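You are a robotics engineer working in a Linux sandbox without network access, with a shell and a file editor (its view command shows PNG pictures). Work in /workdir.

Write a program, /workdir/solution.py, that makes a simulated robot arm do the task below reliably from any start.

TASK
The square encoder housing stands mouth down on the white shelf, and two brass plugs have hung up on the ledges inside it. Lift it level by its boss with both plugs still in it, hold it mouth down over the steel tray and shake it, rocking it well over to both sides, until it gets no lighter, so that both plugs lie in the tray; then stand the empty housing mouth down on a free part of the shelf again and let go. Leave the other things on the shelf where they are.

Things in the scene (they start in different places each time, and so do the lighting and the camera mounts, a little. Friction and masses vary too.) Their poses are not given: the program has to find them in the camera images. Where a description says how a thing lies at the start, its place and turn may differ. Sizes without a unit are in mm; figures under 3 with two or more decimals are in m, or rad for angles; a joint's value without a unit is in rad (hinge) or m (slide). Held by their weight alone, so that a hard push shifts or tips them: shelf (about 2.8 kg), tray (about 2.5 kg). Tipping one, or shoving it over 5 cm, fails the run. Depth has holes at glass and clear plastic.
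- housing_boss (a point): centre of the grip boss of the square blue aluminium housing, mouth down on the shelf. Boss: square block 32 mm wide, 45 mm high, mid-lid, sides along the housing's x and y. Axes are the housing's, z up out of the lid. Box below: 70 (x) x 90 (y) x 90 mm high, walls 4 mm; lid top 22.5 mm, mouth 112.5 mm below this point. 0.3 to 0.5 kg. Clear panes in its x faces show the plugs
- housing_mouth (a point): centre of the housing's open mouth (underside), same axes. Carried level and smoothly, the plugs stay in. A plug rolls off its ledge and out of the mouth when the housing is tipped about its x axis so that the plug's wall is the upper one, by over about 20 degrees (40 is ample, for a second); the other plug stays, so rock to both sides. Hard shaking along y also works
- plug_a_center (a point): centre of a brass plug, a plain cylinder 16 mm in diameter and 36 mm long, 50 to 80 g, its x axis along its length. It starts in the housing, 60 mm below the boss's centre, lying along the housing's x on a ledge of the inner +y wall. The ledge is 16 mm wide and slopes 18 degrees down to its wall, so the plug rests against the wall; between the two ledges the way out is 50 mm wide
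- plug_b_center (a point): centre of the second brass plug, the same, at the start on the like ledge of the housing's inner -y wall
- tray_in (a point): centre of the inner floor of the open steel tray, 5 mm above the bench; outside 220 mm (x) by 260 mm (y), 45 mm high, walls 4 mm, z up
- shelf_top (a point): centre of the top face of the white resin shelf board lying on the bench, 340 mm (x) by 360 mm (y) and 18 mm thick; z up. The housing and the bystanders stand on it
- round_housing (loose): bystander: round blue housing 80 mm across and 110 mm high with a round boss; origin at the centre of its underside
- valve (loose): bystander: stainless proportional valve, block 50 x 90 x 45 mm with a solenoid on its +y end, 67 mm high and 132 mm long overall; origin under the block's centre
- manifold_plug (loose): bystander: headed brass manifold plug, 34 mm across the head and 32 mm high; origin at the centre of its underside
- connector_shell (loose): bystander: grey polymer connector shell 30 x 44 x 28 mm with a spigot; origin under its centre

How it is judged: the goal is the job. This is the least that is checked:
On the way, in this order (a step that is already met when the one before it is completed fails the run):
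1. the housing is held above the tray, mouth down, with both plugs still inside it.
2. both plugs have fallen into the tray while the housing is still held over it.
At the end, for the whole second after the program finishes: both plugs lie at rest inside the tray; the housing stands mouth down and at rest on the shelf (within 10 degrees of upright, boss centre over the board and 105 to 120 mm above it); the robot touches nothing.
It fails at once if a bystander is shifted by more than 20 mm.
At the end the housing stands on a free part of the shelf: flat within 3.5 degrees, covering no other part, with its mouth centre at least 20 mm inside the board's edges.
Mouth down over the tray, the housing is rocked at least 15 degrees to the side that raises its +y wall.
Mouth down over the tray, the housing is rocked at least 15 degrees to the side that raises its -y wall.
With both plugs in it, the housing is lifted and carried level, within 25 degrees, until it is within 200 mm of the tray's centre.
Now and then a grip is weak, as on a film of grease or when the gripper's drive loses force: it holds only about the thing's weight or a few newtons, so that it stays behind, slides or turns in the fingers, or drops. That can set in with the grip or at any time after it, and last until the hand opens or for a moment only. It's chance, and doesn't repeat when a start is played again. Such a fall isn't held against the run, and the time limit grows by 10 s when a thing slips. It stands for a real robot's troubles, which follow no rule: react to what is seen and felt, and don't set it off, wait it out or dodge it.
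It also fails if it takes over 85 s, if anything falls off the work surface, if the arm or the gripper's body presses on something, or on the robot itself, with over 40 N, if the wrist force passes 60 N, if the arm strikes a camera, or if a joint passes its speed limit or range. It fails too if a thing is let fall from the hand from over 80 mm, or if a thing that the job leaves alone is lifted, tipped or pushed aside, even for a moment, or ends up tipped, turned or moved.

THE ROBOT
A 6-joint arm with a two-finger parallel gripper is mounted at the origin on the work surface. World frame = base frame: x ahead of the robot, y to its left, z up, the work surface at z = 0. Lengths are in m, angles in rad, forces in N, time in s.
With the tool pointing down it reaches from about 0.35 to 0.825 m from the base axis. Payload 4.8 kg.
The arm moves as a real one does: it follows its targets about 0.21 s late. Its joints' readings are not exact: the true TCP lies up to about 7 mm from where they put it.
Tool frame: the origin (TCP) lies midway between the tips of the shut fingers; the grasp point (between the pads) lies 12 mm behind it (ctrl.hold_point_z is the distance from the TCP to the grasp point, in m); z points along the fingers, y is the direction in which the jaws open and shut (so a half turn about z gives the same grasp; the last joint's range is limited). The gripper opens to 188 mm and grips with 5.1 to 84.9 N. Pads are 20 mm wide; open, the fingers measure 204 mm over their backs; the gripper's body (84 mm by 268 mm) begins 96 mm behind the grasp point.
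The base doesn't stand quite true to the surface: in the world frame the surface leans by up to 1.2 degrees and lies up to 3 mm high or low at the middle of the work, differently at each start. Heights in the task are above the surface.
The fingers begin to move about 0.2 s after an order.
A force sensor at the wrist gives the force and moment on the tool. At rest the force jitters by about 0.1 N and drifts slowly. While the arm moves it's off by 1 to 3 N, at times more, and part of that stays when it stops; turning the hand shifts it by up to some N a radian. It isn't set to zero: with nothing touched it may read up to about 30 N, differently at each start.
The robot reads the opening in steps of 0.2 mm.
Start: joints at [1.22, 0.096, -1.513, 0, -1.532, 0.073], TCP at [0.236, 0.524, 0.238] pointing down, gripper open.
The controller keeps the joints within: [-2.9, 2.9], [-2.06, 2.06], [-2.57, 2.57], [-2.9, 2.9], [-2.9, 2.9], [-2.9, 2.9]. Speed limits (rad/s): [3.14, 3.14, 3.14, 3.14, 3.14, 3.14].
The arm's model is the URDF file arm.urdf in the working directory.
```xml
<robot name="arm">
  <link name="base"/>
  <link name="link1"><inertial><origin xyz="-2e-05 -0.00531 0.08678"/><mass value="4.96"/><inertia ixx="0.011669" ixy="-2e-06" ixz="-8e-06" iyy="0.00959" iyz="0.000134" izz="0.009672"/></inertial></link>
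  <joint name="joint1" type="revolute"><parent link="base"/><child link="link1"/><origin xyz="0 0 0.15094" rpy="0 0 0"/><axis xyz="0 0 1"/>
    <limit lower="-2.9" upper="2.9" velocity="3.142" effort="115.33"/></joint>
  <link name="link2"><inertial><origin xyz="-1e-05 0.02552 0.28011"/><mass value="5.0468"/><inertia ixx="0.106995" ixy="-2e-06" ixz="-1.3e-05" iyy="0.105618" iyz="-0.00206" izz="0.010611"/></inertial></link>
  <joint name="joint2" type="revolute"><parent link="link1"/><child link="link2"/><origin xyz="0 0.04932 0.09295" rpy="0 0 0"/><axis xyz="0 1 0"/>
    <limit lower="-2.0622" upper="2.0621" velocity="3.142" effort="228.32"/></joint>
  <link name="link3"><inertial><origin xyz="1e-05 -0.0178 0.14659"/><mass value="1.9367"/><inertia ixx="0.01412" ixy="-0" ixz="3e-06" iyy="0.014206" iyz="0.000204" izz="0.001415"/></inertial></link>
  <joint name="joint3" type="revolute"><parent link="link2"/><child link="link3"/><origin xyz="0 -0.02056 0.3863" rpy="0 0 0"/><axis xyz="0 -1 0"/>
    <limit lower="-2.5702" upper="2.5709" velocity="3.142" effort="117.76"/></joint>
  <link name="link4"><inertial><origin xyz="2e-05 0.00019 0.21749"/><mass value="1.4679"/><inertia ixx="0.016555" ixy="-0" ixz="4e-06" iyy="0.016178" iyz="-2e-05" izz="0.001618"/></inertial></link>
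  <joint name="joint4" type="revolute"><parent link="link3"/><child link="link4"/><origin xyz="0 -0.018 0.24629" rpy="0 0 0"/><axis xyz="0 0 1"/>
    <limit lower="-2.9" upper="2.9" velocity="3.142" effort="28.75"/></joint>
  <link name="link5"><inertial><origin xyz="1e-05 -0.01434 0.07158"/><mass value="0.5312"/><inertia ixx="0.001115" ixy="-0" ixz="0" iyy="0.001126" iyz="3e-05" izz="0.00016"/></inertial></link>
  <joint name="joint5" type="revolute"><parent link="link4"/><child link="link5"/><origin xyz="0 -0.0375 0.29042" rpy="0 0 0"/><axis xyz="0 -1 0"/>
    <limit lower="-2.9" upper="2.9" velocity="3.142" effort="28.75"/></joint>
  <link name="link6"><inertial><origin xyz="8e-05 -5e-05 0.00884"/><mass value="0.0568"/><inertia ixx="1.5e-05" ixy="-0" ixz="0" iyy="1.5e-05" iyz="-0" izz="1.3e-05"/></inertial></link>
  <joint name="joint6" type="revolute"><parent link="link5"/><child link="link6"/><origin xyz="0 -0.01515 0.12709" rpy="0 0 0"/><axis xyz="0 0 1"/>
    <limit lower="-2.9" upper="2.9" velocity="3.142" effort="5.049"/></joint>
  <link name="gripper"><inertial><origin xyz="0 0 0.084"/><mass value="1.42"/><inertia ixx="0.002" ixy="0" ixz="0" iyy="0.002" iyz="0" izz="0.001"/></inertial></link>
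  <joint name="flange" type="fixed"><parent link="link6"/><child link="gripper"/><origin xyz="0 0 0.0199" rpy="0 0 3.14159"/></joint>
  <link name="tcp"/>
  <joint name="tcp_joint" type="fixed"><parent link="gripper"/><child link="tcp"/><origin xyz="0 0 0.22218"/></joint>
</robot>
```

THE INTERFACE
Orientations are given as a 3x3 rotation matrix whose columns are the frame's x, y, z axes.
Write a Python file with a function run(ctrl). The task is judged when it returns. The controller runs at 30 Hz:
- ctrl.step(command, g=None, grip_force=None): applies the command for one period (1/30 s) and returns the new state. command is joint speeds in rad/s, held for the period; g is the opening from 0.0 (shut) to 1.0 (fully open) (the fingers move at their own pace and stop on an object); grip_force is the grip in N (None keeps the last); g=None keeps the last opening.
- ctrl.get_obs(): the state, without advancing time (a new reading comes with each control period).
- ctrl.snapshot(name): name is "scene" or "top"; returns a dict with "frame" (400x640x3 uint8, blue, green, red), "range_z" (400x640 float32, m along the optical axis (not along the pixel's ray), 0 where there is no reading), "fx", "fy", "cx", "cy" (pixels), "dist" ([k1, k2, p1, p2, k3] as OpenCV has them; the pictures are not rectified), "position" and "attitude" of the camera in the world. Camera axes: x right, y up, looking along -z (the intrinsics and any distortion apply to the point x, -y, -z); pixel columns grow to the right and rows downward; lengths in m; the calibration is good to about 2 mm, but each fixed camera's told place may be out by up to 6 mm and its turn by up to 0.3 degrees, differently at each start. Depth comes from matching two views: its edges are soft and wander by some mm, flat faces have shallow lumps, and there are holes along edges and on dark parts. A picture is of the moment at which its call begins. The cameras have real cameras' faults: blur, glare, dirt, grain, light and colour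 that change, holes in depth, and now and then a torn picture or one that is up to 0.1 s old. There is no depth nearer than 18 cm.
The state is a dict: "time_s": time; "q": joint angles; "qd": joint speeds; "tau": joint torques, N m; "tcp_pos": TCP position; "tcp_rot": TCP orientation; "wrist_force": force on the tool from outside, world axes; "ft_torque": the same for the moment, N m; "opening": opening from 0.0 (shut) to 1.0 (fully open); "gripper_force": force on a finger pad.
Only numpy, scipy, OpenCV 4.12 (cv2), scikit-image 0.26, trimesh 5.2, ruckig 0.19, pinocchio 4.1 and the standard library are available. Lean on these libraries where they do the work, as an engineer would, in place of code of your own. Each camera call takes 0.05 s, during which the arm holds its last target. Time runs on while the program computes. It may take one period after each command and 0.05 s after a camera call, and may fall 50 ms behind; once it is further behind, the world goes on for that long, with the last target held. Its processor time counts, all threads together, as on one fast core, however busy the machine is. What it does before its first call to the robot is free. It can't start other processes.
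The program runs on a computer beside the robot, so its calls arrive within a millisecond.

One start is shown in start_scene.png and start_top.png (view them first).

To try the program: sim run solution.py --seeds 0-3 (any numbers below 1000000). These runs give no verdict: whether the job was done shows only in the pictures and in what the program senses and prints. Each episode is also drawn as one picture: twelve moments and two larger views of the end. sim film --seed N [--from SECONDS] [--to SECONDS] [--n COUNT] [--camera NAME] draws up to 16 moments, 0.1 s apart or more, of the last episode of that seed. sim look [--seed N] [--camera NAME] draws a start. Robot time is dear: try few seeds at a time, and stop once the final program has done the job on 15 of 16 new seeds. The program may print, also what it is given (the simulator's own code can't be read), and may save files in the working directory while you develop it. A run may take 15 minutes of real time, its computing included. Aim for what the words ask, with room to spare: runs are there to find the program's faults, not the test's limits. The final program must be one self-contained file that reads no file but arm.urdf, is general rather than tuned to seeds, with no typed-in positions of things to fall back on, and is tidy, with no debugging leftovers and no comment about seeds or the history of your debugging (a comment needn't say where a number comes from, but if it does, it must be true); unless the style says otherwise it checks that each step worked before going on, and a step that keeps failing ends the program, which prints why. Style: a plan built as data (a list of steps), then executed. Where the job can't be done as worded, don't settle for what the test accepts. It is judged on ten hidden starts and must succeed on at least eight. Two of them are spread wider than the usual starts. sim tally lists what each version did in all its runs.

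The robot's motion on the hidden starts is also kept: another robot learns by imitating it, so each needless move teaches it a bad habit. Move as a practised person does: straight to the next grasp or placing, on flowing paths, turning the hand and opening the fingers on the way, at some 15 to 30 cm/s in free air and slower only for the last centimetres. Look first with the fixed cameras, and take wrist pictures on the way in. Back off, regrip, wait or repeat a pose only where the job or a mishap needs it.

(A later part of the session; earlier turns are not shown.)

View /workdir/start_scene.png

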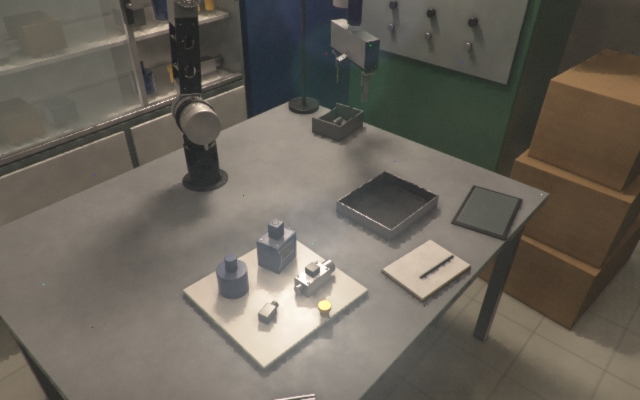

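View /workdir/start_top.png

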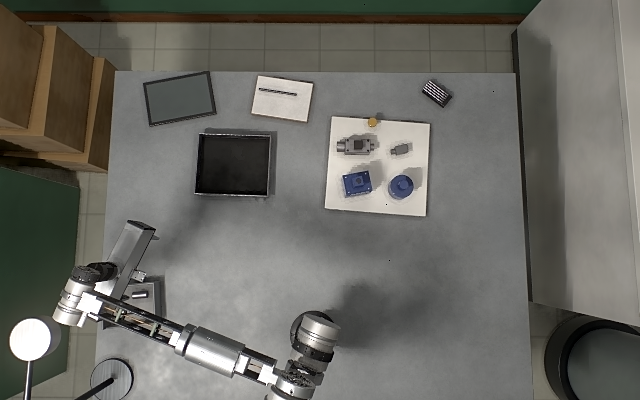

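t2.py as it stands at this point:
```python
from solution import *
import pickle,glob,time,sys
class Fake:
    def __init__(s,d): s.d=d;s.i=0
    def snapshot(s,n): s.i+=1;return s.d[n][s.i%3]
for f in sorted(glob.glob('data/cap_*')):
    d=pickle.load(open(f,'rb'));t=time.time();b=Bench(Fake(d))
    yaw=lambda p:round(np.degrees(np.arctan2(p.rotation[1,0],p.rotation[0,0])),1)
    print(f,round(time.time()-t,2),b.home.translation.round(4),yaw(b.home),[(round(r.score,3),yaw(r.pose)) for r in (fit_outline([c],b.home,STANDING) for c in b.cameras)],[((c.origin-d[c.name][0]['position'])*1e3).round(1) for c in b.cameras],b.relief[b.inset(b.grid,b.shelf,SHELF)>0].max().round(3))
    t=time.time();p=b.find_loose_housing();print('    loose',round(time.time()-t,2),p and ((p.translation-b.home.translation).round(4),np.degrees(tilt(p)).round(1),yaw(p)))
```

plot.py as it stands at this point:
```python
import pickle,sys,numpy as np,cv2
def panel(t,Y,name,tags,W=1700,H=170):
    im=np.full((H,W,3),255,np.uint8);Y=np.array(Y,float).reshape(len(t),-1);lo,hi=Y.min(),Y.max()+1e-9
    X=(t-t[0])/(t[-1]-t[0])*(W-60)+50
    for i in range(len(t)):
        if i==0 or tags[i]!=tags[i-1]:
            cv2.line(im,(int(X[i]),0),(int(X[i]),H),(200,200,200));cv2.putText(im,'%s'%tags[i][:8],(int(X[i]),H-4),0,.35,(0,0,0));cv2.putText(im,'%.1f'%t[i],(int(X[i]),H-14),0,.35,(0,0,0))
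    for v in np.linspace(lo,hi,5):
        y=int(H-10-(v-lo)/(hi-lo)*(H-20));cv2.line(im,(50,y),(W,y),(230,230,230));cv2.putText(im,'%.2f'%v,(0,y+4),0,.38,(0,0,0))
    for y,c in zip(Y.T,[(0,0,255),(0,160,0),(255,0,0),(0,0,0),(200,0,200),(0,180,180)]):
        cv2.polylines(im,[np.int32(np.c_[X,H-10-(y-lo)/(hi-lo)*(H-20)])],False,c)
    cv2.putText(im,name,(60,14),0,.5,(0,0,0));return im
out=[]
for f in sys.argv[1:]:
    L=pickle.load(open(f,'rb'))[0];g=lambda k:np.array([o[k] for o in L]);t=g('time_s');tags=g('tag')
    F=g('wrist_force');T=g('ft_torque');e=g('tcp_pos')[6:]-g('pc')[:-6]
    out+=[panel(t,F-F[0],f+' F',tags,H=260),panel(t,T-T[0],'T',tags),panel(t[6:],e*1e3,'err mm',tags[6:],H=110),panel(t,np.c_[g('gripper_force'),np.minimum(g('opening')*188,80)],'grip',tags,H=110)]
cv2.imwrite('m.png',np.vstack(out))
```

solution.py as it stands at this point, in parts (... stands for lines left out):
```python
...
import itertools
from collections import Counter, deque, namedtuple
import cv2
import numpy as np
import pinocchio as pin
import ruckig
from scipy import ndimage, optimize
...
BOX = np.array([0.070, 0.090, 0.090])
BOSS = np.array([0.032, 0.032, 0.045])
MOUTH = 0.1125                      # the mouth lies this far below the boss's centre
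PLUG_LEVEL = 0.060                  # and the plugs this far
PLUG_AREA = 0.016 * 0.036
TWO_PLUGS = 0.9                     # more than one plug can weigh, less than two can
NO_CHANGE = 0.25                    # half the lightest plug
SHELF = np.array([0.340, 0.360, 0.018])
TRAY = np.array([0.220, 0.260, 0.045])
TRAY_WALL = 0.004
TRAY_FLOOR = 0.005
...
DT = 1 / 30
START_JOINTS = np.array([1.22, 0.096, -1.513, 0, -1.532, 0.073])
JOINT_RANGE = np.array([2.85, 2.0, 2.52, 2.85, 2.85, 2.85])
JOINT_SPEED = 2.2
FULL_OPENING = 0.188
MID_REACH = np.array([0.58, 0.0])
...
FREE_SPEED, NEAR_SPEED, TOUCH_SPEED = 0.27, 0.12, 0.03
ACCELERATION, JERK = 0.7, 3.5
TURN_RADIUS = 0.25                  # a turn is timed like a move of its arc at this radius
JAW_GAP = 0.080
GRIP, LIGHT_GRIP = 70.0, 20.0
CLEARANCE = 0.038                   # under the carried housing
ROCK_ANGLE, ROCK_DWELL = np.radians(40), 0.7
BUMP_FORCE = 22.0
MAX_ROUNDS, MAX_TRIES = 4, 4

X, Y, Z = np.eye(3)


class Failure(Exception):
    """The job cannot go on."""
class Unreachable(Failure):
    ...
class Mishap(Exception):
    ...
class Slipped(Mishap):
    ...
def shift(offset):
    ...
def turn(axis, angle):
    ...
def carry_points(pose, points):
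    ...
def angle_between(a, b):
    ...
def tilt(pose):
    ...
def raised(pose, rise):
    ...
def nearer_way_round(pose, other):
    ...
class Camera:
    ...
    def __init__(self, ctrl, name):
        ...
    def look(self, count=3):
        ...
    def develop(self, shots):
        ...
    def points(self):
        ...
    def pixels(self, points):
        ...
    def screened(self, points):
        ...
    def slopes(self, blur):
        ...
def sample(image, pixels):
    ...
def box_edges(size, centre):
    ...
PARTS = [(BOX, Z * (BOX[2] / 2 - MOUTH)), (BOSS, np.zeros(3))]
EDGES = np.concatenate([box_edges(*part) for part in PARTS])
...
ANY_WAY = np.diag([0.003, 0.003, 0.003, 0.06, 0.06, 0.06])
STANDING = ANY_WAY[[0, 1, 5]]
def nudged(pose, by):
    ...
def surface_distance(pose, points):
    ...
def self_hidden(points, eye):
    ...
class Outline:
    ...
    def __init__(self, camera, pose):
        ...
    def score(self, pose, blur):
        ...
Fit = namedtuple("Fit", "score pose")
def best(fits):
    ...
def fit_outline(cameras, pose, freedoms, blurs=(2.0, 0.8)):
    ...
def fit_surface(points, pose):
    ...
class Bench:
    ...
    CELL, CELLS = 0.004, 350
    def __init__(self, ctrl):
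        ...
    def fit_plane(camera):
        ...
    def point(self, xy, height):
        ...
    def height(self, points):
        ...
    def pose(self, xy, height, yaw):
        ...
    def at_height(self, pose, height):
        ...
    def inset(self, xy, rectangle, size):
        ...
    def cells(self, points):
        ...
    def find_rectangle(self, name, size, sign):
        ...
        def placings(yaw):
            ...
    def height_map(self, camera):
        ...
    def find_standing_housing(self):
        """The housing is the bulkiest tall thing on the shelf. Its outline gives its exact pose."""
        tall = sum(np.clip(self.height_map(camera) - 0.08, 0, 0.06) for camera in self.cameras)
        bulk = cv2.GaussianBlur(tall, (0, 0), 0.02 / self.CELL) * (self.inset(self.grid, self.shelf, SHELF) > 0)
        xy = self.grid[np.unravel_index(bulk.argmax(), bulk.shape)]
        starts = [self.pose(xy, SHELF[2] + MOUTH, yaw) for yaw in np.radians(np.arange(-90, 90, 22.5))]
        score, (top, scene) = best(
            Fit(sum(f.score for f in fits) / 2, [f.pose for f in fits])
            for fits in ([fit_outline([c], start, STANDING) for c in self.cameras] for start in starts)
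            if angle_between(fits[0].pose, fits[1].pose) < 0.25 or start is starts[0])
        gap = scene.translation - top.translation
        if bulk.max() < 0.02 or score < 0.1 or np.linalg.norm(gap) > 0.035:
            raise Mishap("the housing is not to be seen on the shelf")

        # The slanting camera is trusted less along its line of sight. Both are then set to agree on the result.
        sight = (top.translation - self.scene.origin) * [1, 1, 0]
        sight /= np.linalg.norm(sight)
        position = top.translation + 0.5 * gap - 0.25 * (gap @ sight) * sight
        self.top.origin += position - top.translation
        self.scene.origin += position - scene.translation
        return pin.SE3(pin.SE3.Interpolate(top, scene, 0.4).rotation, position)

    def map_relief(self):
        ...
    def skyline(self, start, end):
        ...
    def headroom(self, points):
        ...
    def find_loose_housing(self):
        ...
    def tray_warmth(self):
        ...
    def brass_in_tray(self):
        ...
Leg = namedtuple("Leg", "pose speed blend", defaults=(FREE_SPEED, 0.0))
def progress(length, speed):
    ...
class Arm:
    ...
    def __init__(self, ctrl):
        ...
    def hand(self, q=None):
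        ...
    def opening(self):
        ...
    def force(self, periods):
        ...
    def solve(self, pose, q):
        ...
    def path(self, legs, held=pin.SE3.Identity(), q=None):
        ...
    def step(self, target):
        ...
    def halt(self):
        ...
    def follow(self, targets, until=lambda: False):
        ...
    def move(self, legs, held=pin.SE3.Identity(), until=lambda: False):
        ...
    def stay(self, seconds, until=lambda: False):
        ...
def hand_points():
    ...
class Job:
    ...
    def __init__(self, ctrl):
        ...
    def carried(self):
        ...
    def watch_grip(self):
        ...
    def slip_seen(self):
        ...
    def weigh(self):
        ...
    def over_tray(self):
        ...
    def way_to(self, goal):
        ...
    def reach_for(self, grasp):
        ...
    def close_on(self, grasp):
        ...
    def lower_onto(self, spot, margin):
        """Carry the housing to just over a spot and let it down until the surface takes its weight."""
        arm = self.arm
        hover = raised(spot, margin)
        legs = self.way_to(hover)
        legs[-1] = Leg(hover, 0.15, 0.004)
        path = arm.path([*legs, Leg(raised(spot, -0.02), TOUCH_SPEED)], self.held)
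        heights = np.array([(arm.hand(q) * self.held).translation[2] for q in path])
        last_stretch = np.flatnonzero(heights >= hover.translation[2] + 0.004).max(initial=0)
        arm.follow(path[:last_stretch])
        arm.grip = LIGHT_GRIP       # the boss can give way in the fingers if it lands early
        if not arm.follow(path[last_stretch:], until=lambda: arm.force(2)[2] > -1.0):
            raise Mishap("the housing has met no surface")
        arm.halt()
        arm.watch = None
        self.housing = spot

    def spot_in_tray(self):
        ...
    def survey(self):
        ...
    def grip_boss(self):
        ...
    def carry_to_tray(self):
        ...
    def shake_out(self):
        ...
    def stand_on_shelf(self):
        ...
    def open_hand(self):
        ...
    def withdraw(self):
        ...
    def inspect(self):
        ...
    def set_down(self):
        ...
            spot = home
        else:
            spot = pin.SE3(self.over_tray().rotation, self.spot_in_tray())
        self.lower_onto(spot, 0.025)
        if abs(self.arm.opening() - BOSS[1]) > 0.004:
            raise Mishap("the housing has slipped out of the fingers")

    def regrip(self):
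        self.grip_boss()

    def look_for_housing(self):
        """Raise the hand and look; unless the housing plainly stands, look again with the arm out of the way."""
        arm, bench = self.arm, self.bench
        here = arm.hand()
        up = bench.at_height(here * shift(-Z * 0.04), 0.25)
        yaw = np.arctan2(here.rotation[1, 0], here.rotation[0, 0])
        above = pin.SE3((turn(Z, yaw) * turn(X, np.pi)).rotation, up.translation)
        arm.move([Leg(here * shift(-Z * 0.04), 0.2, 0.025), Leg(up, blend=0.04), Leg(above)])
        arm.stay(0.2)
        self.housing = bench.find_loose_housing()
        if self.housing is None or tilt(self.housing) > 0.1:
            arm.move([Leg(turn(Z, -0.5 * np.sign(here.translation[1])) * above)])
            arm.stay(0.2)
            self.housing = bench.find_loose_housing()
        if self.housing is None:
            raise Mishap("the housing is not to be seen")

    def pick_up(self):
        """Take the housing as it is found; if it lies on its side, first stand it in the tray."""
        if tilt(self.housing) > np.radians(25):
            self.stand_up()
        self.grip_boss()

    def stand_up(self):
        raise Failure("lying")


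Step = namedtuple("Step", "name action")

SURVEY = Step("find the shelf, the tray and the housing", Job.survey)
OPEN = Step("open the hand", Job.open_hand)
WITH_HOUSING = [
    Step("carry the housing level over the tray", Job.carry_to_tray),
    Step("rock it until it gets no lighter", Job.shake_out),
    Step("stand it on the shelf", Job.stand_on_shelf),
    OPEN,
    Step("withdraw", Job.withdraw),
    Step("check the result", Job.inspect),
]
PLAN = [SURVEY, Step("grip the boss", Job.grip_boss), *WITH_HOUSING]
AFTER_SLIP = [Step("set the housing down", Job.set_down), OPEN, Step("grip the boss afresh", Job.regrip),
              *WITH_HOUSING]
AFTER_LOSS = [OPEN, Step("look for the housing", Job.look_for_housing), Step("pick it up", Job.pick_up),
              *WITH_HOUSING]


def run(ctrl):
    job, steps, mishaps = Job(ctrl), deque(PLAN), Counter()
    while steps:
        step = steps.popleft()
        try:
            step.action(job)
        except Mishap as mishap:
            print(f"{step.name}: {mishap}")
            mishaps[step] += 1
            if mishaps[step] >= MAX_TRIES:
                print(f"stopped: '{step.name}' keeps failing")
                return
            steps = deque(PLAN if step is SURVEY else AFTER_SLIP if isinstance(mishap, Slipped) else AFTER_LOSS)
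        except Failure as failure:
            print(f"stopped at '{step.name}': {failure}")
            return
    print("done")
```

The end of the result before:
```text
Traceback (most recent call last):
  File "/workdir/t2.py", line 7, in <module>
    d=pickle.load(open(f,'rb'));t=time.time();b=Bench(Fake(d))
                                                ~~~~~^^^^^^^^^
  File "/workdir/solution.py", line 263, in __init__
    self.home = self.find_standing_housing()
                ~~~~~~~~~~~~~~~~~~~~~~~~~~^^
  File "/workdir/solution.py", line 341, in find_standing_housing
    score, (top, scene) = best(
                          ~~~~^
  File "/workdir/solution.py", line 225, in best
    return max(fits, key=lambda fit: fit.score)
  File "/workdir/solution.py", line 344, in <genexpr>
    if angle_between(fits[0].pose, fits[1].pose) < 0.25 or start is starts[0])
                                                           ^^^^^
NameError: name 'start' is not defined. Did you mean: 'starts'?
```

```bash
cd /workdir; python - <<'E'
s=open('solution.py').read()
a=s.index("        starts = [self.pose(xy, SHELF");b=s.index("        gap = scene.translation")
s=s[:a]+'''        fits = []
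        for yaw in np.radians(np.arange(-90, 90, 30)):
            top = fit_outline([self.top], self.pose(xy, SHELF[2] + MOUTH, yaw), STANDING)
            scene = fit_outline([self.scene], top.pose, STANDING, (3.0, 1.5, 0.8))
            fits.append(Fit((top.score + scene.score) / 2 - 0.1 * angle_between(top.pose, scene.pose),
                            (top.pose, scene.pose)))
        score, (top, scene) = best(fits)
'''+s[b:]
open('solution.py','w').write(s)
E
OMP_NUM_THREADS=1 python t2.py
```

```text
data/cap_0.24992.pkl 1.19 [ 0.6798 -0.115   0.1291] -13.4 [(np.float64(0.295), np.float64(-15.0)), (np.float64(0.25), np.float64(-11.7))] [array([-1.3,  2. ,  0.1]), array([ 4.2, -5.8, -0.1])] 0.133
    loose 1.47 (array([ 0.0013, -0.0007,  0.    ]), np.float64(2.3), np.float64(165.6))
data/cap_0.25874.pkl 1.01 [ 0.5138 -0.1887  0.1283] -0.9 [(np.float64(0.292), np.float64(-2.4)), (np.float64(0.279), np.float64(1.8))] [array([0.9, 1. , 0. ]), array([-0.8, -1.1, -0. ])] 0.136
    loose 1.66 (array([ 0.0005,  0.0014, -0.0021]), np.float64(0.7), np.float64(-1.3))
data/cap_0.27477.pkl 1.2 [0.4515 0.1834 0.1333] -5.0 [(np.float64(0.315), np.float64(-7.2)), (np.float64(0.295), np.float64(-2.1))] [array([-3.2, -0. ,  0. ]), array([ 5.7, -3.1, -0. ])] 0.136
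    loose 1.42 (array([ 0.    , -0.0008, -0.0003]), np.float64(4.2), np.float64(173.2))
data/cap_0.28021.pkl 1.38 [ 0.5256 -0.2526  0.1259] -5.9 [(np.float64(0.289), np.float64(-5.5)), (np.float64(0.301), np.float64(-6.1))] [array([-0.2, -1. , -0. ]), array([-0.6,  1.6,  0. ])] 0.128
    loose 1.53 (array([ 0.0001,  0.0015, -0.0004]), np.float64(1.3), np.float64(174.0))
data/cap_0.28772.pkl 0.98 [0.4453 0.2796 0.1353] 10.7 [(np.float64(0.169), np.float64(10.7)), (np.float64(0.241), np.float64(10.7))] [array([-6. ,  2.1,  0.1]), array([ 12.1, -10.6,  -0.1])] 0.128
    loose 1.49 (array([ 0.0003, -0.0008,  0.0003]), np.float64(1.4), np.float64(10.2))
data/cap_0.29161.pkl 1.02 [0.6036 0.1056 0.1301] -5.5 [(np.float64(0.285), np.float64(-7.2)), (np.float64(0.287), np.float64(-2.6))] [array([-1.7,  2.1,  0. ]), array([ 4.9, -6.4, -0. ])] 0.132
    loose 1.88 (array([-0.0002, -0.001 , -0.0003]), np.float64(2.2), np.float64(172.3))
data/cap_0.29907.pkl 1.13 [ 0.4075 -0.2431  0.1321] -2.7 [(np.float64(0.297), np.float64(-1.3)), (np.float64(0.261), np.float64(-3.7))] [array([ 0.9, -4.1, -0.1]), array([-6. ,  7.8,  0.1])] 0.133
    loose 1.32 (array([-0.0011,  0.001 ,  0.0001]), np.float64(2.8), np.float64(-2.3))
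data/cap_0.33199.pkl 1.09 [0.4454 0.1678 0.1327] -24.4 [(np.float64(0.358), np.float64(-23.8)), (np.float64(0.288), np.float64(-25.0))] [array([0.3, 1.7, 0. ]), array([ 1.1, -3.5, -0. ])] 0.131
    loose 1.64 (array([-0.0006, -0.0007, -0.0007]), np.float64(3.0), np.float64(155.5))
```

```bash
cd /workdir; python - <<'E'
s=open('solution.py').read()
a=s.index("    def pick_up(self):");b=s.index("Step = namedtuple")
s=s[:a]+'''        return STAND_UP if tilt(self.housing) > np.radians(25) else []

    def ways_to_stand_up(self):
        """Grasps of the fallen housing's boss, each with a pose to stand it in the tray; least turning first."""
        bench, spot, hull = self.bench, self.spot_in_tray(), hand_points()
        ways = []
        for quarter, lean in itertools.product(range(4), np.radians([0, 30, -30, 45, -45, 60, -60, 72, -72])):
            grasp = self.housing * turn(Z, quarter * np.pi / 2) * turn(X, np.pi) * turn(Y, lean)
            slant = np.pi - tilt(grasp)
            room = bench.headroom(carry_points(grasp, hull))
            if slant > np.radians(55) or room < 0:
                continue
            for yaw in np.radians(np.arange(0, 360, 30)):
                stood = bench.pose(spot, TRAY_FLOOR + MOUTH, yaw)
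                release = stood * self.housing.inverse() * grasp
                if bench.headroom(carry_points(release, hull)) > 0.02:
                    effort = (0.3 * angle_between(self.arm.hand(), grasp) + angle_between(self.housing, stood)
                              + slant ** 2 + lean ** 2 + 100 * max(0.012 - room, 0))
                    ways.append((effort, grasp, stood))
        return [way[1:] for way in sorted(ways, key=lambda way: way[0])]

    def stand_up(self):
        """Lift the fallen housing, turn it mouth down over the tray, where a plug may drop, and stand it there."""
        arm, bench, to_middle = self.arm, self.bench, shift(-Z * PLUG_LEVEL)
        lying = self.housing * to_middle
        in_tray = bench.inset(lying.translation, bench.tray, TRAY) > 0
        lifted = bench.at_height(lying, 0.14 if in_tray else 0.22)
        for grasp, stood in self.ways_to_stand_up()[:80]:
            upright, middle = bench.at_height(stood * to_middle, 0.14), grasp.inverse() * lying
            across = shift((upright.translation - lifted.translation) * [1, 1, 0]) * lifted
            legs = [Leg(lifted, NEAR_SPEED, 0.02), Leg(across, 0.2, 0.04), Leg(upright, 0.2)]
            try:
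                path = arm.path([*legs, Leg(raised(stood * to_middle, -0.02))], middle,
                                arm.path(self.reach_for(grasp))[-1])
            except Unreachable:
                continue
            if min(bench.headroom(carry_points(arm.hand(q), hand_points())) for q in path[:-30:8]) >= 0:
                break
        else:
            raise Failure("there is no way to take the housing as it lies")
        self.close_on(grasp)
        arm.move(legs, middle)
        self.lower_onto(stood, 0.02)


'''+s[b:]
a=s.index("SURVEY = Step")
s=s[:a]+'''SURVEY = Step("find the shelf, the tray and the housing", Job.survey)
GRIP_BOSS = Step("grip the boss", Job.grip_boss)
OPEN = Step("open the hand", Job.open_hand)
LOOK = Step("look for the housing", Job.look_for_housing)

PLAN = [
    SURVEY,
    GRIP_BOSS,
    Step("carry the housing level over the tray", Job.carry_to_tray),
    Step("rock it until it gets no lighter", Job.shake_out),
    Step("stand it on the shelf", Job.stand_on_shelf),
    OPEN,
    Step("withdraw", Job.withdraw),
    Step("check the result", Job.inspect),
]
FROM_GRIP = PLAN[1:]
AFTER_SLIP = [Step("set the housing down", Job.set_down), OPEN, *FROM_GRIP]
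AFTER_LOSS = [OPEN, LOOK, *FROM_GRIP]
STAND_UP = [Step("stand the fallen housing up", Job.stand_up), OPEN, LOOK]


def run(ctrl):
    """Execute the plan. A step may return further steps, which come next."""
    job, steps, tries = Job(ctrl), deque(PLAN), Counter()
    while steps:
        step = steps.popleft()
        tries[step] += 1
        try:
            if tries[step] > MAX_TRIES and step is not OPEN:
                raise Failure(f"no success after {MAX_TRIES} tries")
            steps.extendleft(reversed(step.action(job) or []))
        except Mishap as mishap:
            print(f"{step.name}: {mishap}")
            steps = deque(PLAN if step is SURVEY else AFTER_SLIP if isinstance(mishap, Slipped) else AFTER_LOSS)
        except Failure as failure:
            print(f"stopped at '{step.name}': {failure}")
            return
    print("done")
'''
s=s.replace('''    def regrip(self):
        self.grip_boss()

''','')
s=s.replace('''"the housing is not to be seen")

        return STAND''','''"the housing is not to be seen")
        return STAND''')
s=s.replace('''        arm.grip = LIGHT_GRIP       # the boss can give way in the fingers if it lands early
        if not arm.follow(path[last_stretch:], until=lambda: arm.force(2)[2] > -1.0):
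            raise Mishap("the housing has met no surface")
        arm.halt()
''','''        arm.grip = LIGHT_GRIP       # the boss can give way in the fingers if it lands hard
        borne = arm.force(30)[2] + 2.5
        if not arm.follow(path[last_stretch:], until=lambda: min(arm.force(1)[2], arm.force(3)[2]) > borne):
            raise Mishap("the housing has met no surface")
        arm.step((arm.target + arm.state["q"]) / 2)
''')
s=s.replace("MAX_ROUNDS, MAX_TRIES = 4, 4","MAX_ROUNDS, MAX_TRIES = 4, 5")
open('solution.py','w').write(s)
E
cat > devtail.py <<'E'

# ---- development wrapper (logging, fault injection)
import pickle, json, sys as _sys, os as _os
_run=run
class Wrap:
    def __init__(s,c):
        s.c=c;s.hold_point_z=c.hold_point_z;s.log=[];s.pics=[];s.tag='';s.t0=0;s.job=None;s.fault=None;s.ft=None;s.over=False
    def get_obs(s): return s.c.get_obs()
    def snapshot(s,n):
        p=s.c.snapshot(n);s.pics.append((s.tag,n,s.c.get_obs(),p))
        if len(s.pics)==1:
            s.id='%.5f'%p['position'][0]
            if FAULTS: s.fault=FAULTS[int(abs(p['position'][1])*1e6)%len(FAULTS)];print('FAULT',s.fault)
        return p
    def step(s,v,g=None,grip_force=None):
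        t=s.log[-1]['time_s'] if s.log else 0
        if s.fault and not s.over:
            tag,dt,kind,dur=s.fault
            if s.ft is None and s.tag==tag and t-s.t0>=dt: s.ft=t
            if s.ft is not None:
                if t-s.ft>dur or g>0.2: s.over=True
                elif kind=='open': g=.2
                else: grip_force=5.1
        o=s.c.step(v,g=g,grip_force=grip_force);s.log.append(dict(o,tag=s.tag,pc=s.job.arm.hand().act(Z*s.hold_point_z)));return o
def run(ctrl):
    w=Wrap(ctrl)
    def traced(f):
        def g(job):
            w.job=job;w.tag=f.__name__;w.t0=ctrl.get_obs()['time_s']
            if VERBOSE: print('  %.1f %s'%(w.t0,w.tag), '' if job.housing is None else (job.housing.translation.round(3),round(np.degrees(tilt(job.housing)))))
            return f(job)
        return g
    def prof(fr,ev,arg):
        pass
    M={}
    for L in (PLAN,FROM_GRIP,AFTER_SLIP,AFTER_LOSS,STAND_UP):
        for i,st in enumerate(L): L[i]=M.setdefault(st,Step(st.name,traced(st.action)))
    G=globals()
    for k in('SURVEY','OPEN'): G[k]=M[G[k]]
    try: _run(w)
    finally:
        print('id',w.id)
        w.snapshot('top');w.snapshot('scene')
        pickle.dump((w.log,w.pics),open('data/log_%s.pkl'%w.id,'wb'))
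E
cat > dev.sh <<'E'
#!/bin/bash
# dev.sh seeds [faults] [verbose]
(cat solution.py; echo "FAULTS=${2:-[]}"; echo "VERBOSE=${3:-0}"; cat devtail.py) > dev.py
sim run dev.py --seeds $1 | grep -v '^  printed'
E
chmod +x dev.sh; mkdir -p old; mv data/log_* old/; ./dev.sh 3-6 [] 1
```

```text
seed 3: ran (21.39 s, 0.84 s of it while the program computed)
  peaks (forces smoothed over 0.04 s; joint_speed as a share of its limit): {'wrist_N': 12.35, 'joint_speed': 0.35}
      0.0 survey 
      1.1 grip_boss (array([ 0.514, -0.189,  0.128]), 2)
      6.0 carry_to_tray (array([ 0.514, -0.189,  0.128]), 2)
      8.2 shake_out (array([ 0.514, -0.189,  0.128]), 2)
    rocked the housing from 5.76 N down to 4.35 N
      15.5 stand_on_shelf (array([ 0.514, -0.189,  0.128]), 2)
      18.3 open_hand (array([ 0.514, -0.189,  0.128]), 2)
      18.7 withdraw (array([ 0.514, -0.189,  0.128]), 2)
      19.6 inspect (array([ 0.514, -0.189,  0.128]), 2)
    the housing stands on the shelf; brass seen in the tray: 1.9 plugs' worth
    done
    id 0.25874
seed 4: ran (26.68 s, 0.73 s of it while the program computed)
  peaks (forces smoothed over 0.04 s; joint_speed as a share of its limit): {'wrist_N': 10.79, 'joint_speed': 0.34}
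      0.0 survey 
      0.9 grip_boss (array([0.603, 0.106, 0.13 ]), 1)
      5.0 carry_to_tray (array([0.603, 0.106, 0.13 ]), 1)
      7.2 shake_out (array([0.603, 0.106, 0.13 ]), 1)
    rock it until it gets no lighter: the housing has moved in the fingers
      7.8 set_down (array([0.603, 0.106, 0.13 ]), 1)
      9.9 open_hand (array([ 0.503, -0.179,  0.119]), 1)
      10.3 grip_boss (array([ 0.503, -0.179,  0.119]), 1)
      12.7 carry_to_tray (array([ 0.503, -0.179,  0.119]), 1)
      13.7 shake_out (array([ 0.503, -0.179,  0.119]), 1)
    rocked the housing from 5.22 N down to 3.90 N
      20.9 stand_on_shelf (array([ 0.503, -0.179,  0.119]), 1)
      23.5 open_hand (array([0.603, 0.106, 0.13 ]), 1)
      23.9 withdraw (array([0.603, 0.106, 0.13 ]), 1)
      24.8 inspect (array([0.603, 0.106, 0.13 ]), 1)
    the housing stands on the shelf; brass seen in the tray: 2.1 plugs' worth
    done
    id 0.29161
seed 5: ran (23.46 s, 0.81 s of it while the program computed)
  peaks (forces smoothed over 0.04 s; joint_speed as a share of its limit): {'wrist_N': 12.9, 'joint_speed': 0.35}
      0.0 survey 
      1.1 grip_boss (array([ 0.526, -0.253,  0.126]), 1)
      6.1 carry_to_tray (array([ 0.526, -0.253,  0.126]), 1)
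      9.3 shake_out (array([ 0.526, -0.253,  0.126]), 1)
    rocked the housing from 4.28 N down to 3.24 N
      16.6 stand_on_shelf (array([ 0.526, -0.253,  0.126]), 1)
      20.3 open_hand (array([ 0.526, -0.253,  0.126]), 1)
      20.7 withdraw (array([ 0.526, -0.253,  0.126]), 1)
      21.7 inspect (array([ 0.526, -0.253,  0.126]), 1)
    the housing stands on the shelf; brass seen in the tray: 1.9 plugs' worth
    done
    id 0.28021
seed 6: ran (5.95 s, 0.73 s of it while the program computed)
  peaks (forces smoothed over 0.04 s; joint_speed as a share of its limit): {'wrist_N': 2.79, 'joint_speed': 0.5}
      0.0 survey 
      1.0 grip_boss (array([0.445, 0.168, 0.133]), 1)
      4.5 carry_to_tray (array([0.445, 0.168, 0.133]), 1)
    stopped at 'carry the housing level over the tray': the arm cannot bring the hand to [ 0.486 -0.119  0.283]
    id 0.33199
seed 3 drawn, picture: /workdir/pics/film_15_3.png
seed 4 drawn, picture: /workdir/pics/film_15_4.png
seed 5 drawn, picture: /workdir/pics/film_15_5.png
seed 6 drawn, picture: /workdir/pics/film_15_6.png
4 run
```

```bash
cd /workdir; python plot.py data/log_0.29161.pkl data/log_0.25874.pkl data/log_0.28021.pkl; cat > strip.py <<'E'
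import pickle,sys,numpy as np,cv2
rows=[]
for f in sys.argv[1:]:
    L,P=pickle.load(open(f,'rb'));row=[];last=-9
    for tag,n,o,p in P:
        if n!='scene' or tag=='survey' or o['time_s']-last<.3: continue
        last=o['time_s'];K=np.array([[p['fx'],0,p['cx']],[0,p['fy'],p['cy']],[0,0,1]]);t=o['tcp_pos'].copy();t[2]=min(t[2]-.03,.15);q=(t-p['position'])@(p['attitude']*[1,-1,-1])@K.T;u=q[:2]/q[2]
        im=cv2.resize(cv2.getRectSubPix(p['frame'],(110,110),tuple(map(float,u))),None,fx=2.4,fy=2.4,interpolation=cv2.INTER_CUBIC);cv2.putText(im,'%s %.1f'%(tag,last),(2,12),0,.5,(0,255,255));row.append(im)
    while len(row)%7: row.append(row[0]*0)
    rows+=[np.hstack(row[i:i+7]) for i in range(0,len(row),7)]
cv2.imwrite('s.png',np.vstack(rows))
E
mv strip.py shots.py; python shots.py data/log_0.29161.pkl data/log_0.25874.pkl; python -c "
import pickle
for i in ('0.33199','0.29161'):
  L=pickle.load(open(f'data/log_{i}.pkl','rb'))[0];print([o['q'].round(2) for o in L if o['tag']=='grip_boss'][-1])"
```

View /workdir/m.png

View /workdir/s.png

```text
[ 0.44 -0.1  -1.93  0.01 -1.32 -2.28]
[-0.26  0.06 -1.8  -0.   -1.29  0.08]
```

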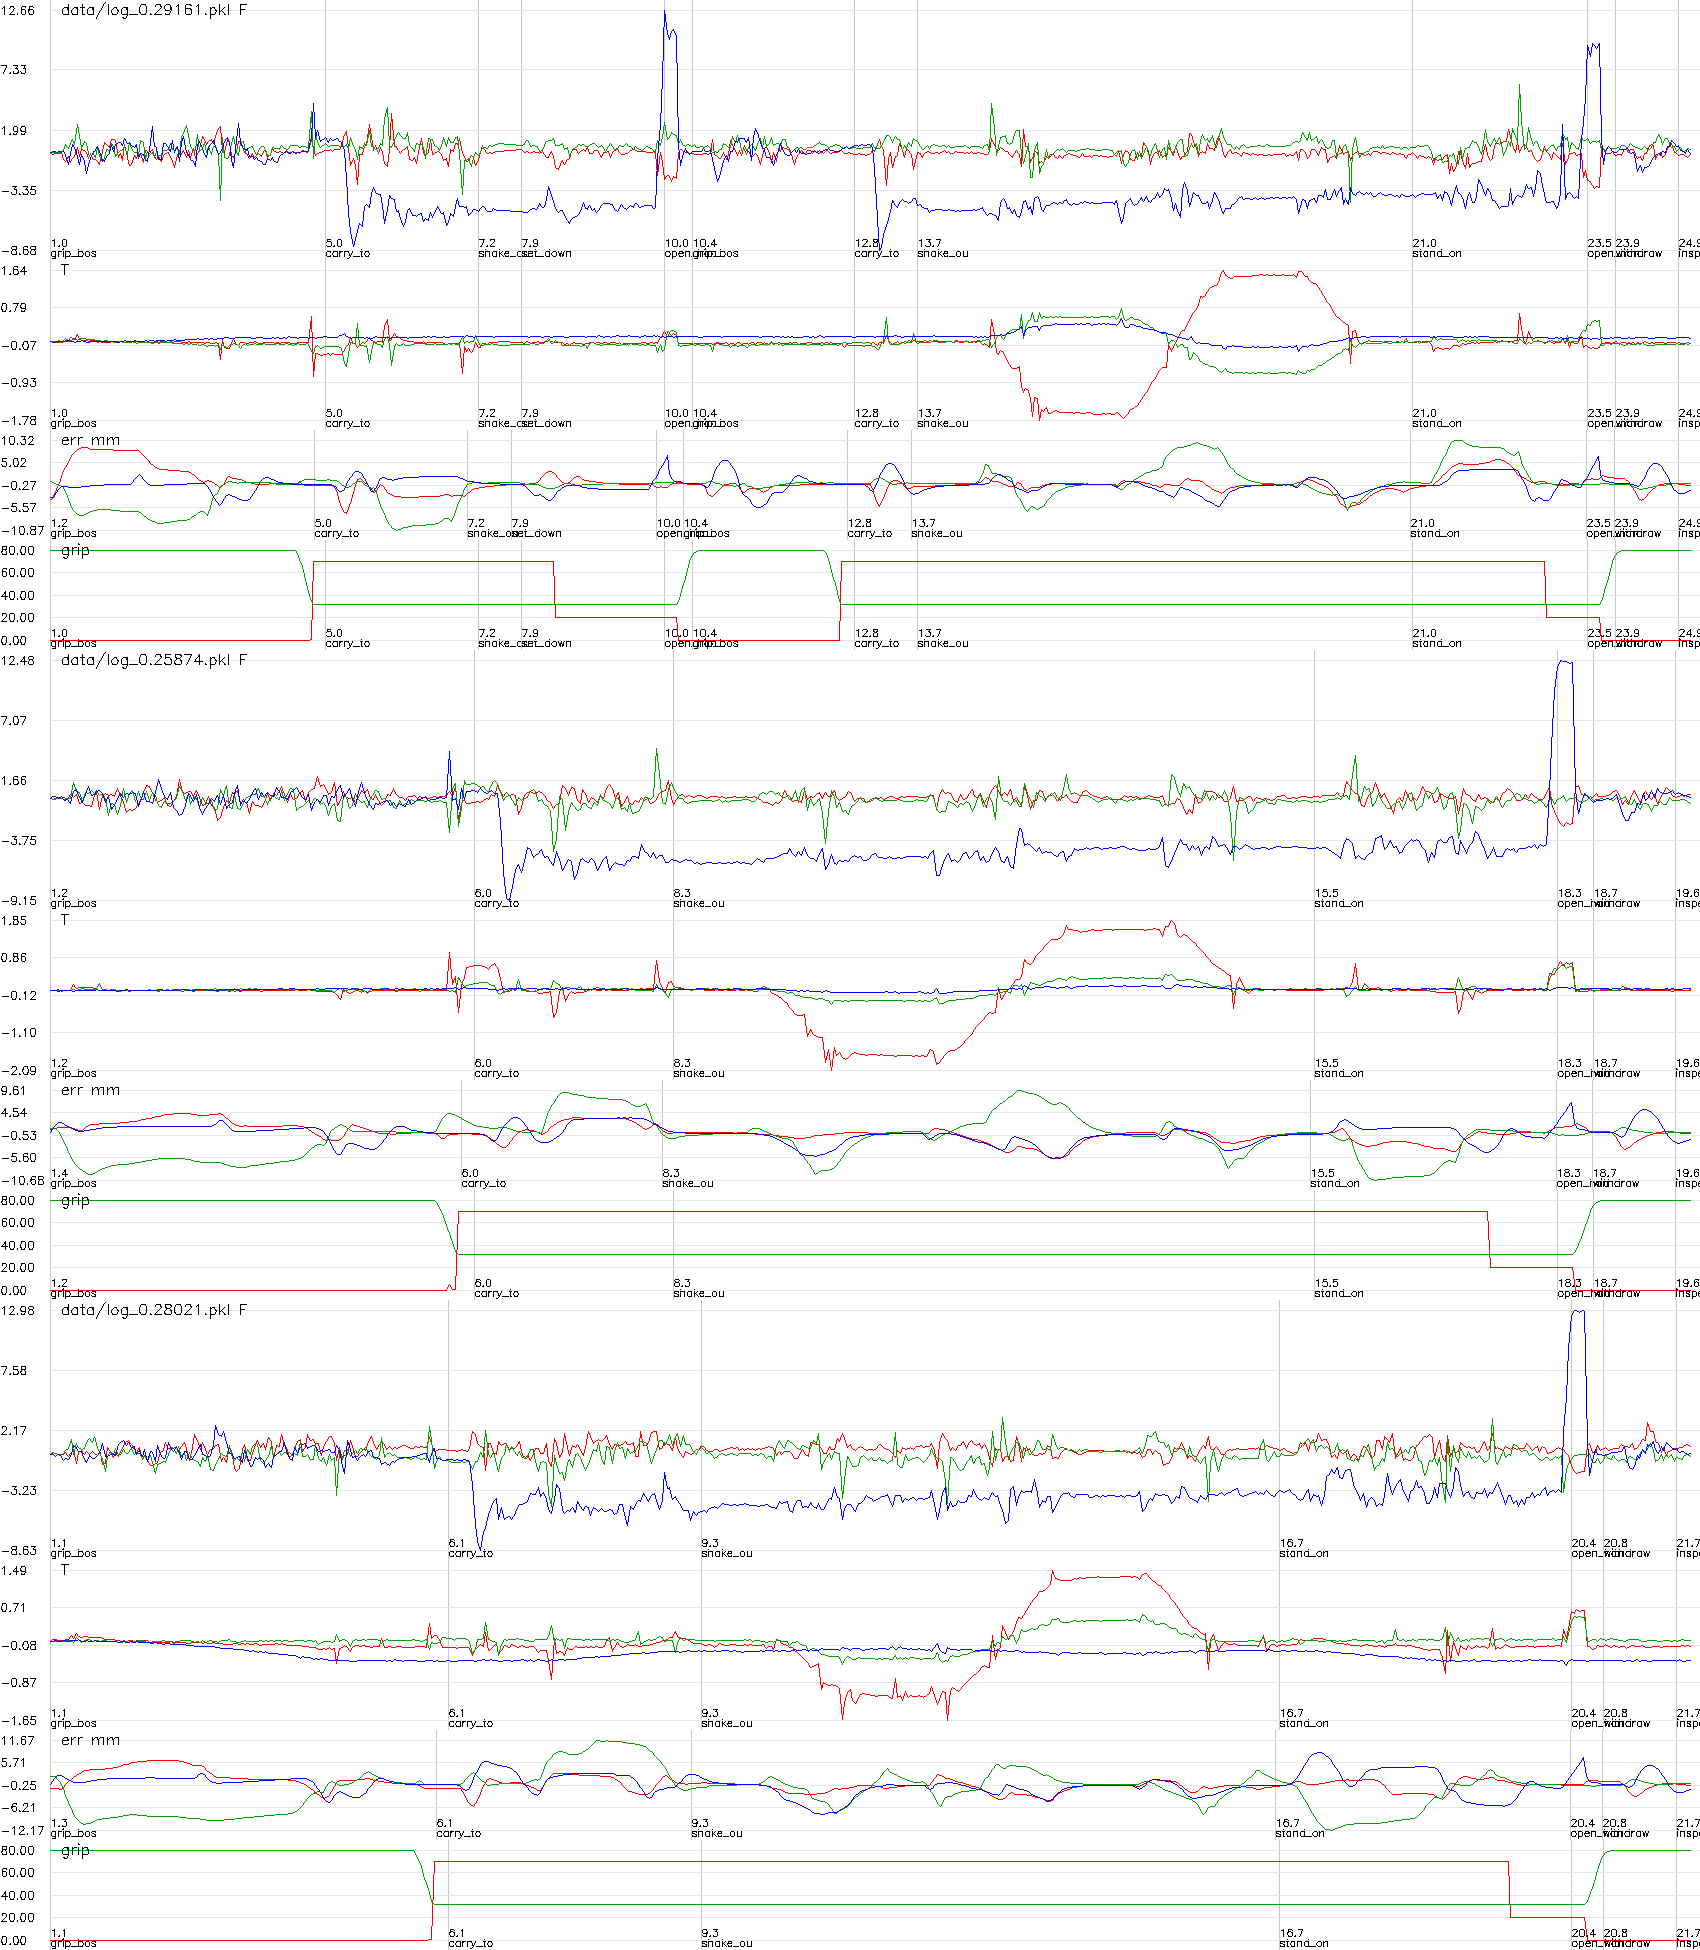

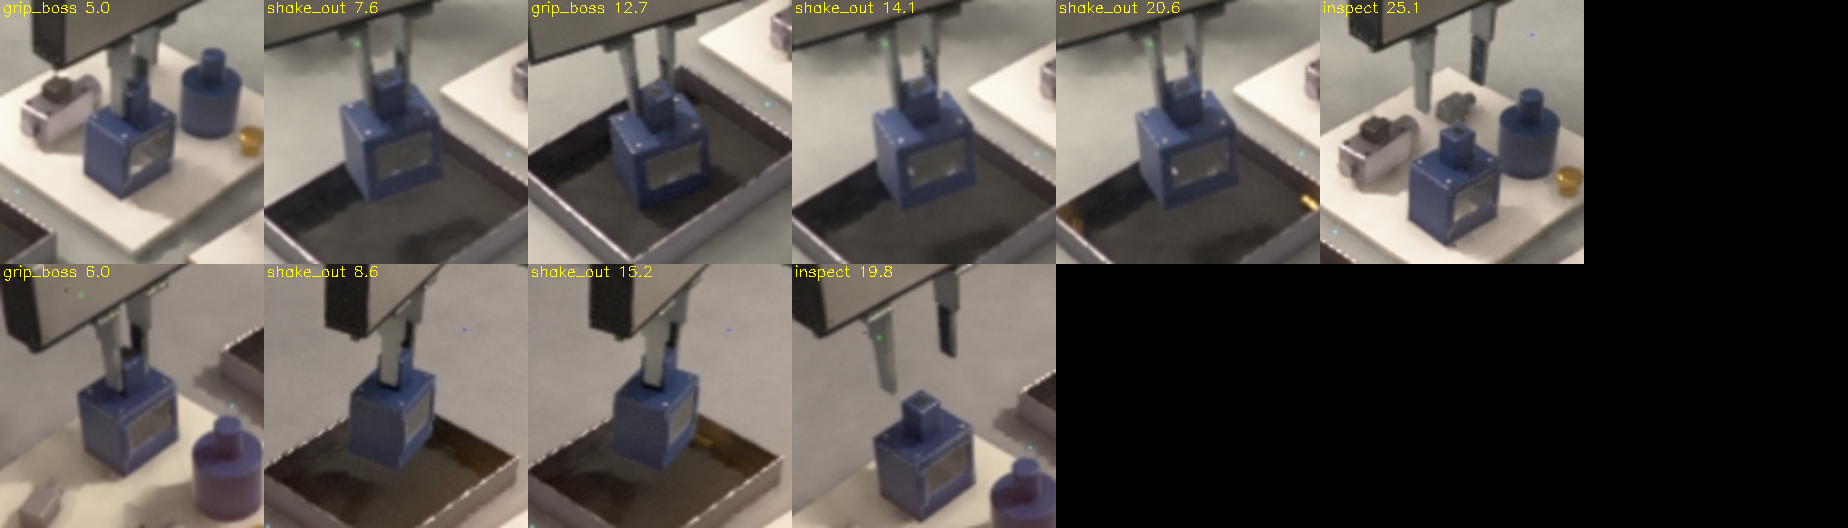

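```bash
cd /workdir; cat > inhand.py <<'E'
from solution import *
import pickle,sys
class Fake:
    hold_point_z=.0115
    def __init__(s,P): s.P=P;s.i=0;s.fix=None
    def snapshot(s,n):
        if s.fix is not None: return s.fix
        s.i+=1;return s.P[s.i-1][3]
    def get_obs(s): return s.P[0][2]
rows=[]
for f in sys.argv[1:]:
    L,P=pickle.load(open(f,'rb'));c=Fake(P);b=Bench(c);arm=Arm(c);cam=b.scene;row=[]
    def draw(poses):
        im=cv2.resize(cam.colour.astype(np.uint8),None,fx=4,fy=4,interpolation=cv2.INTER_CUBIC)
        for p,col in zip(poses,((0,0,255),(0,255,0))):
            for q in cam.pixels(carry_points(p,Outline(cam,p).points)): cv2.circle(im,tuple(np.int32(q*4+1.5)),1,col,-1)
        u=np.int32(cam.pixels(poses[0].act(-.04*Z))*4);row.append(im[u[1]-150:u[1]+150,u[0]-150:u[0]+150])
    held=None
    for tag,n,o,p in P[6:]:
        if n!='scene':continue
        if tag=='grip_boss':
            if held is not None: break
            c.fix=p;cam.look(1);r=fit_outline([cam],b.home,STANDING);d=r.pose.translation-b.home.translation;draw([b.home,r.pose]);cam.origin-=d
            held=nearer_way_round(b.home*turn(X,np.pi),arm.hand(o['q'])).inverse()*b.home
            print(f,'calib',(d*1e3).round(1),round(r.score,3))
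        if tag=='shake_out':
            c.fix=p;cam.look(1);e=arm.hand(o['q'])*held;across,jaws,_=held.rotation
            fr=np.array([np.r_[0.003 * across, 0, 0, 0], np.r_[0.003 * Z, 0, 0, 0], np.r_[0, 0, 0, 0.06 * jaws]])
            fs=[fit_outline([cam],e,fr,(.8,))]+[fit_outline([cam],e*shift(-Z*d),fr) for d in(0,.01,.025)]
            print('  ',round(o['time_s'],1),[(round(float(x.score),3),((e.inverse()*x.pose).translation[::2]*1e3).round().tolist(),round(np.degrees(tilt(e.inverse()*x.pose)))) for x in fs])
            draw([e,best(fs).pose])
    rows.append(np.hstack((row+[row[0]*0]*4)[:4]))
cv2.imwrite('s.png',np.vstack(rows))
E
python inhand.py data/log_0.29161.pkl data/log_0.25874.pkl data/log_0.28021.pkl
```

View /workdir/s.png

```text
data/log_0.29161.pkl calib [-1.1 -1.4  0. ] 0.262
   7.6 [(0.252, [-14.0, -11.0], 0), (0.248, [-14.0, -11.0], 0), (0.248, [-14.0, -11.0], 0), (0.248, [-14.0, -11.0], 0)]
   7.6 [(0.249, [-14.0, -11.0], 0), (0.247, [-14.0, -11.0], 0), (0.247, [-14.0, -11.0], 0), (0.247, [-14.0, -11.0], 0)]
   7.7 [(0.252, [-14.0, -11.0], 0), (0.25, [-14.0, -12.0], 0), (0.25, [-14.0, -11.0], 0), (0.25, [-15.0, -12.0], 0)]
   7.7 [(0.251, [-15.0, -12.0], 1), (0.249, [-15.0, -12.0], 1), (0.249, [-15.0, -12.0], 0), (0.249, [-15.0, -12.0], 1)]
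data/log_0.25874.pkl calib [-0.8 -4.7 -0. ] 0.264
   8.6 [(0.267, [-4.0, -5.0], 2), (0.267, [-4.0, -5.0], 2), (0.267, [-4.0, -5.0], 2), (0.267, [-4.0, -5.0], 2)]
   15.2 [(0.27, [-3.0, -5.0], 2), (0.27, [-4.0, -5.0], 2), (0.27, [-4.0, -5.0], 2), (0.27, [-4.0, -5.0], 2)]
data/log_0.28021.pkl calib [-2.4 -6.2 -0.1] 0.277
   9.7 [(0.254, [5.0, 1.0], 0), (0.254, [5.0, 1.0], 0), (0.254, [5.0, 1.0], 0), (0.254, [5.0, 1.0], 0)]
   16.2 [(0.251, [4.0, -0.0], 0), (0.251, [4.0, 0.0], 0), (0.251, [4.0, 0.0], 0), (0.251, [4.0, 0.0], 0)]
```

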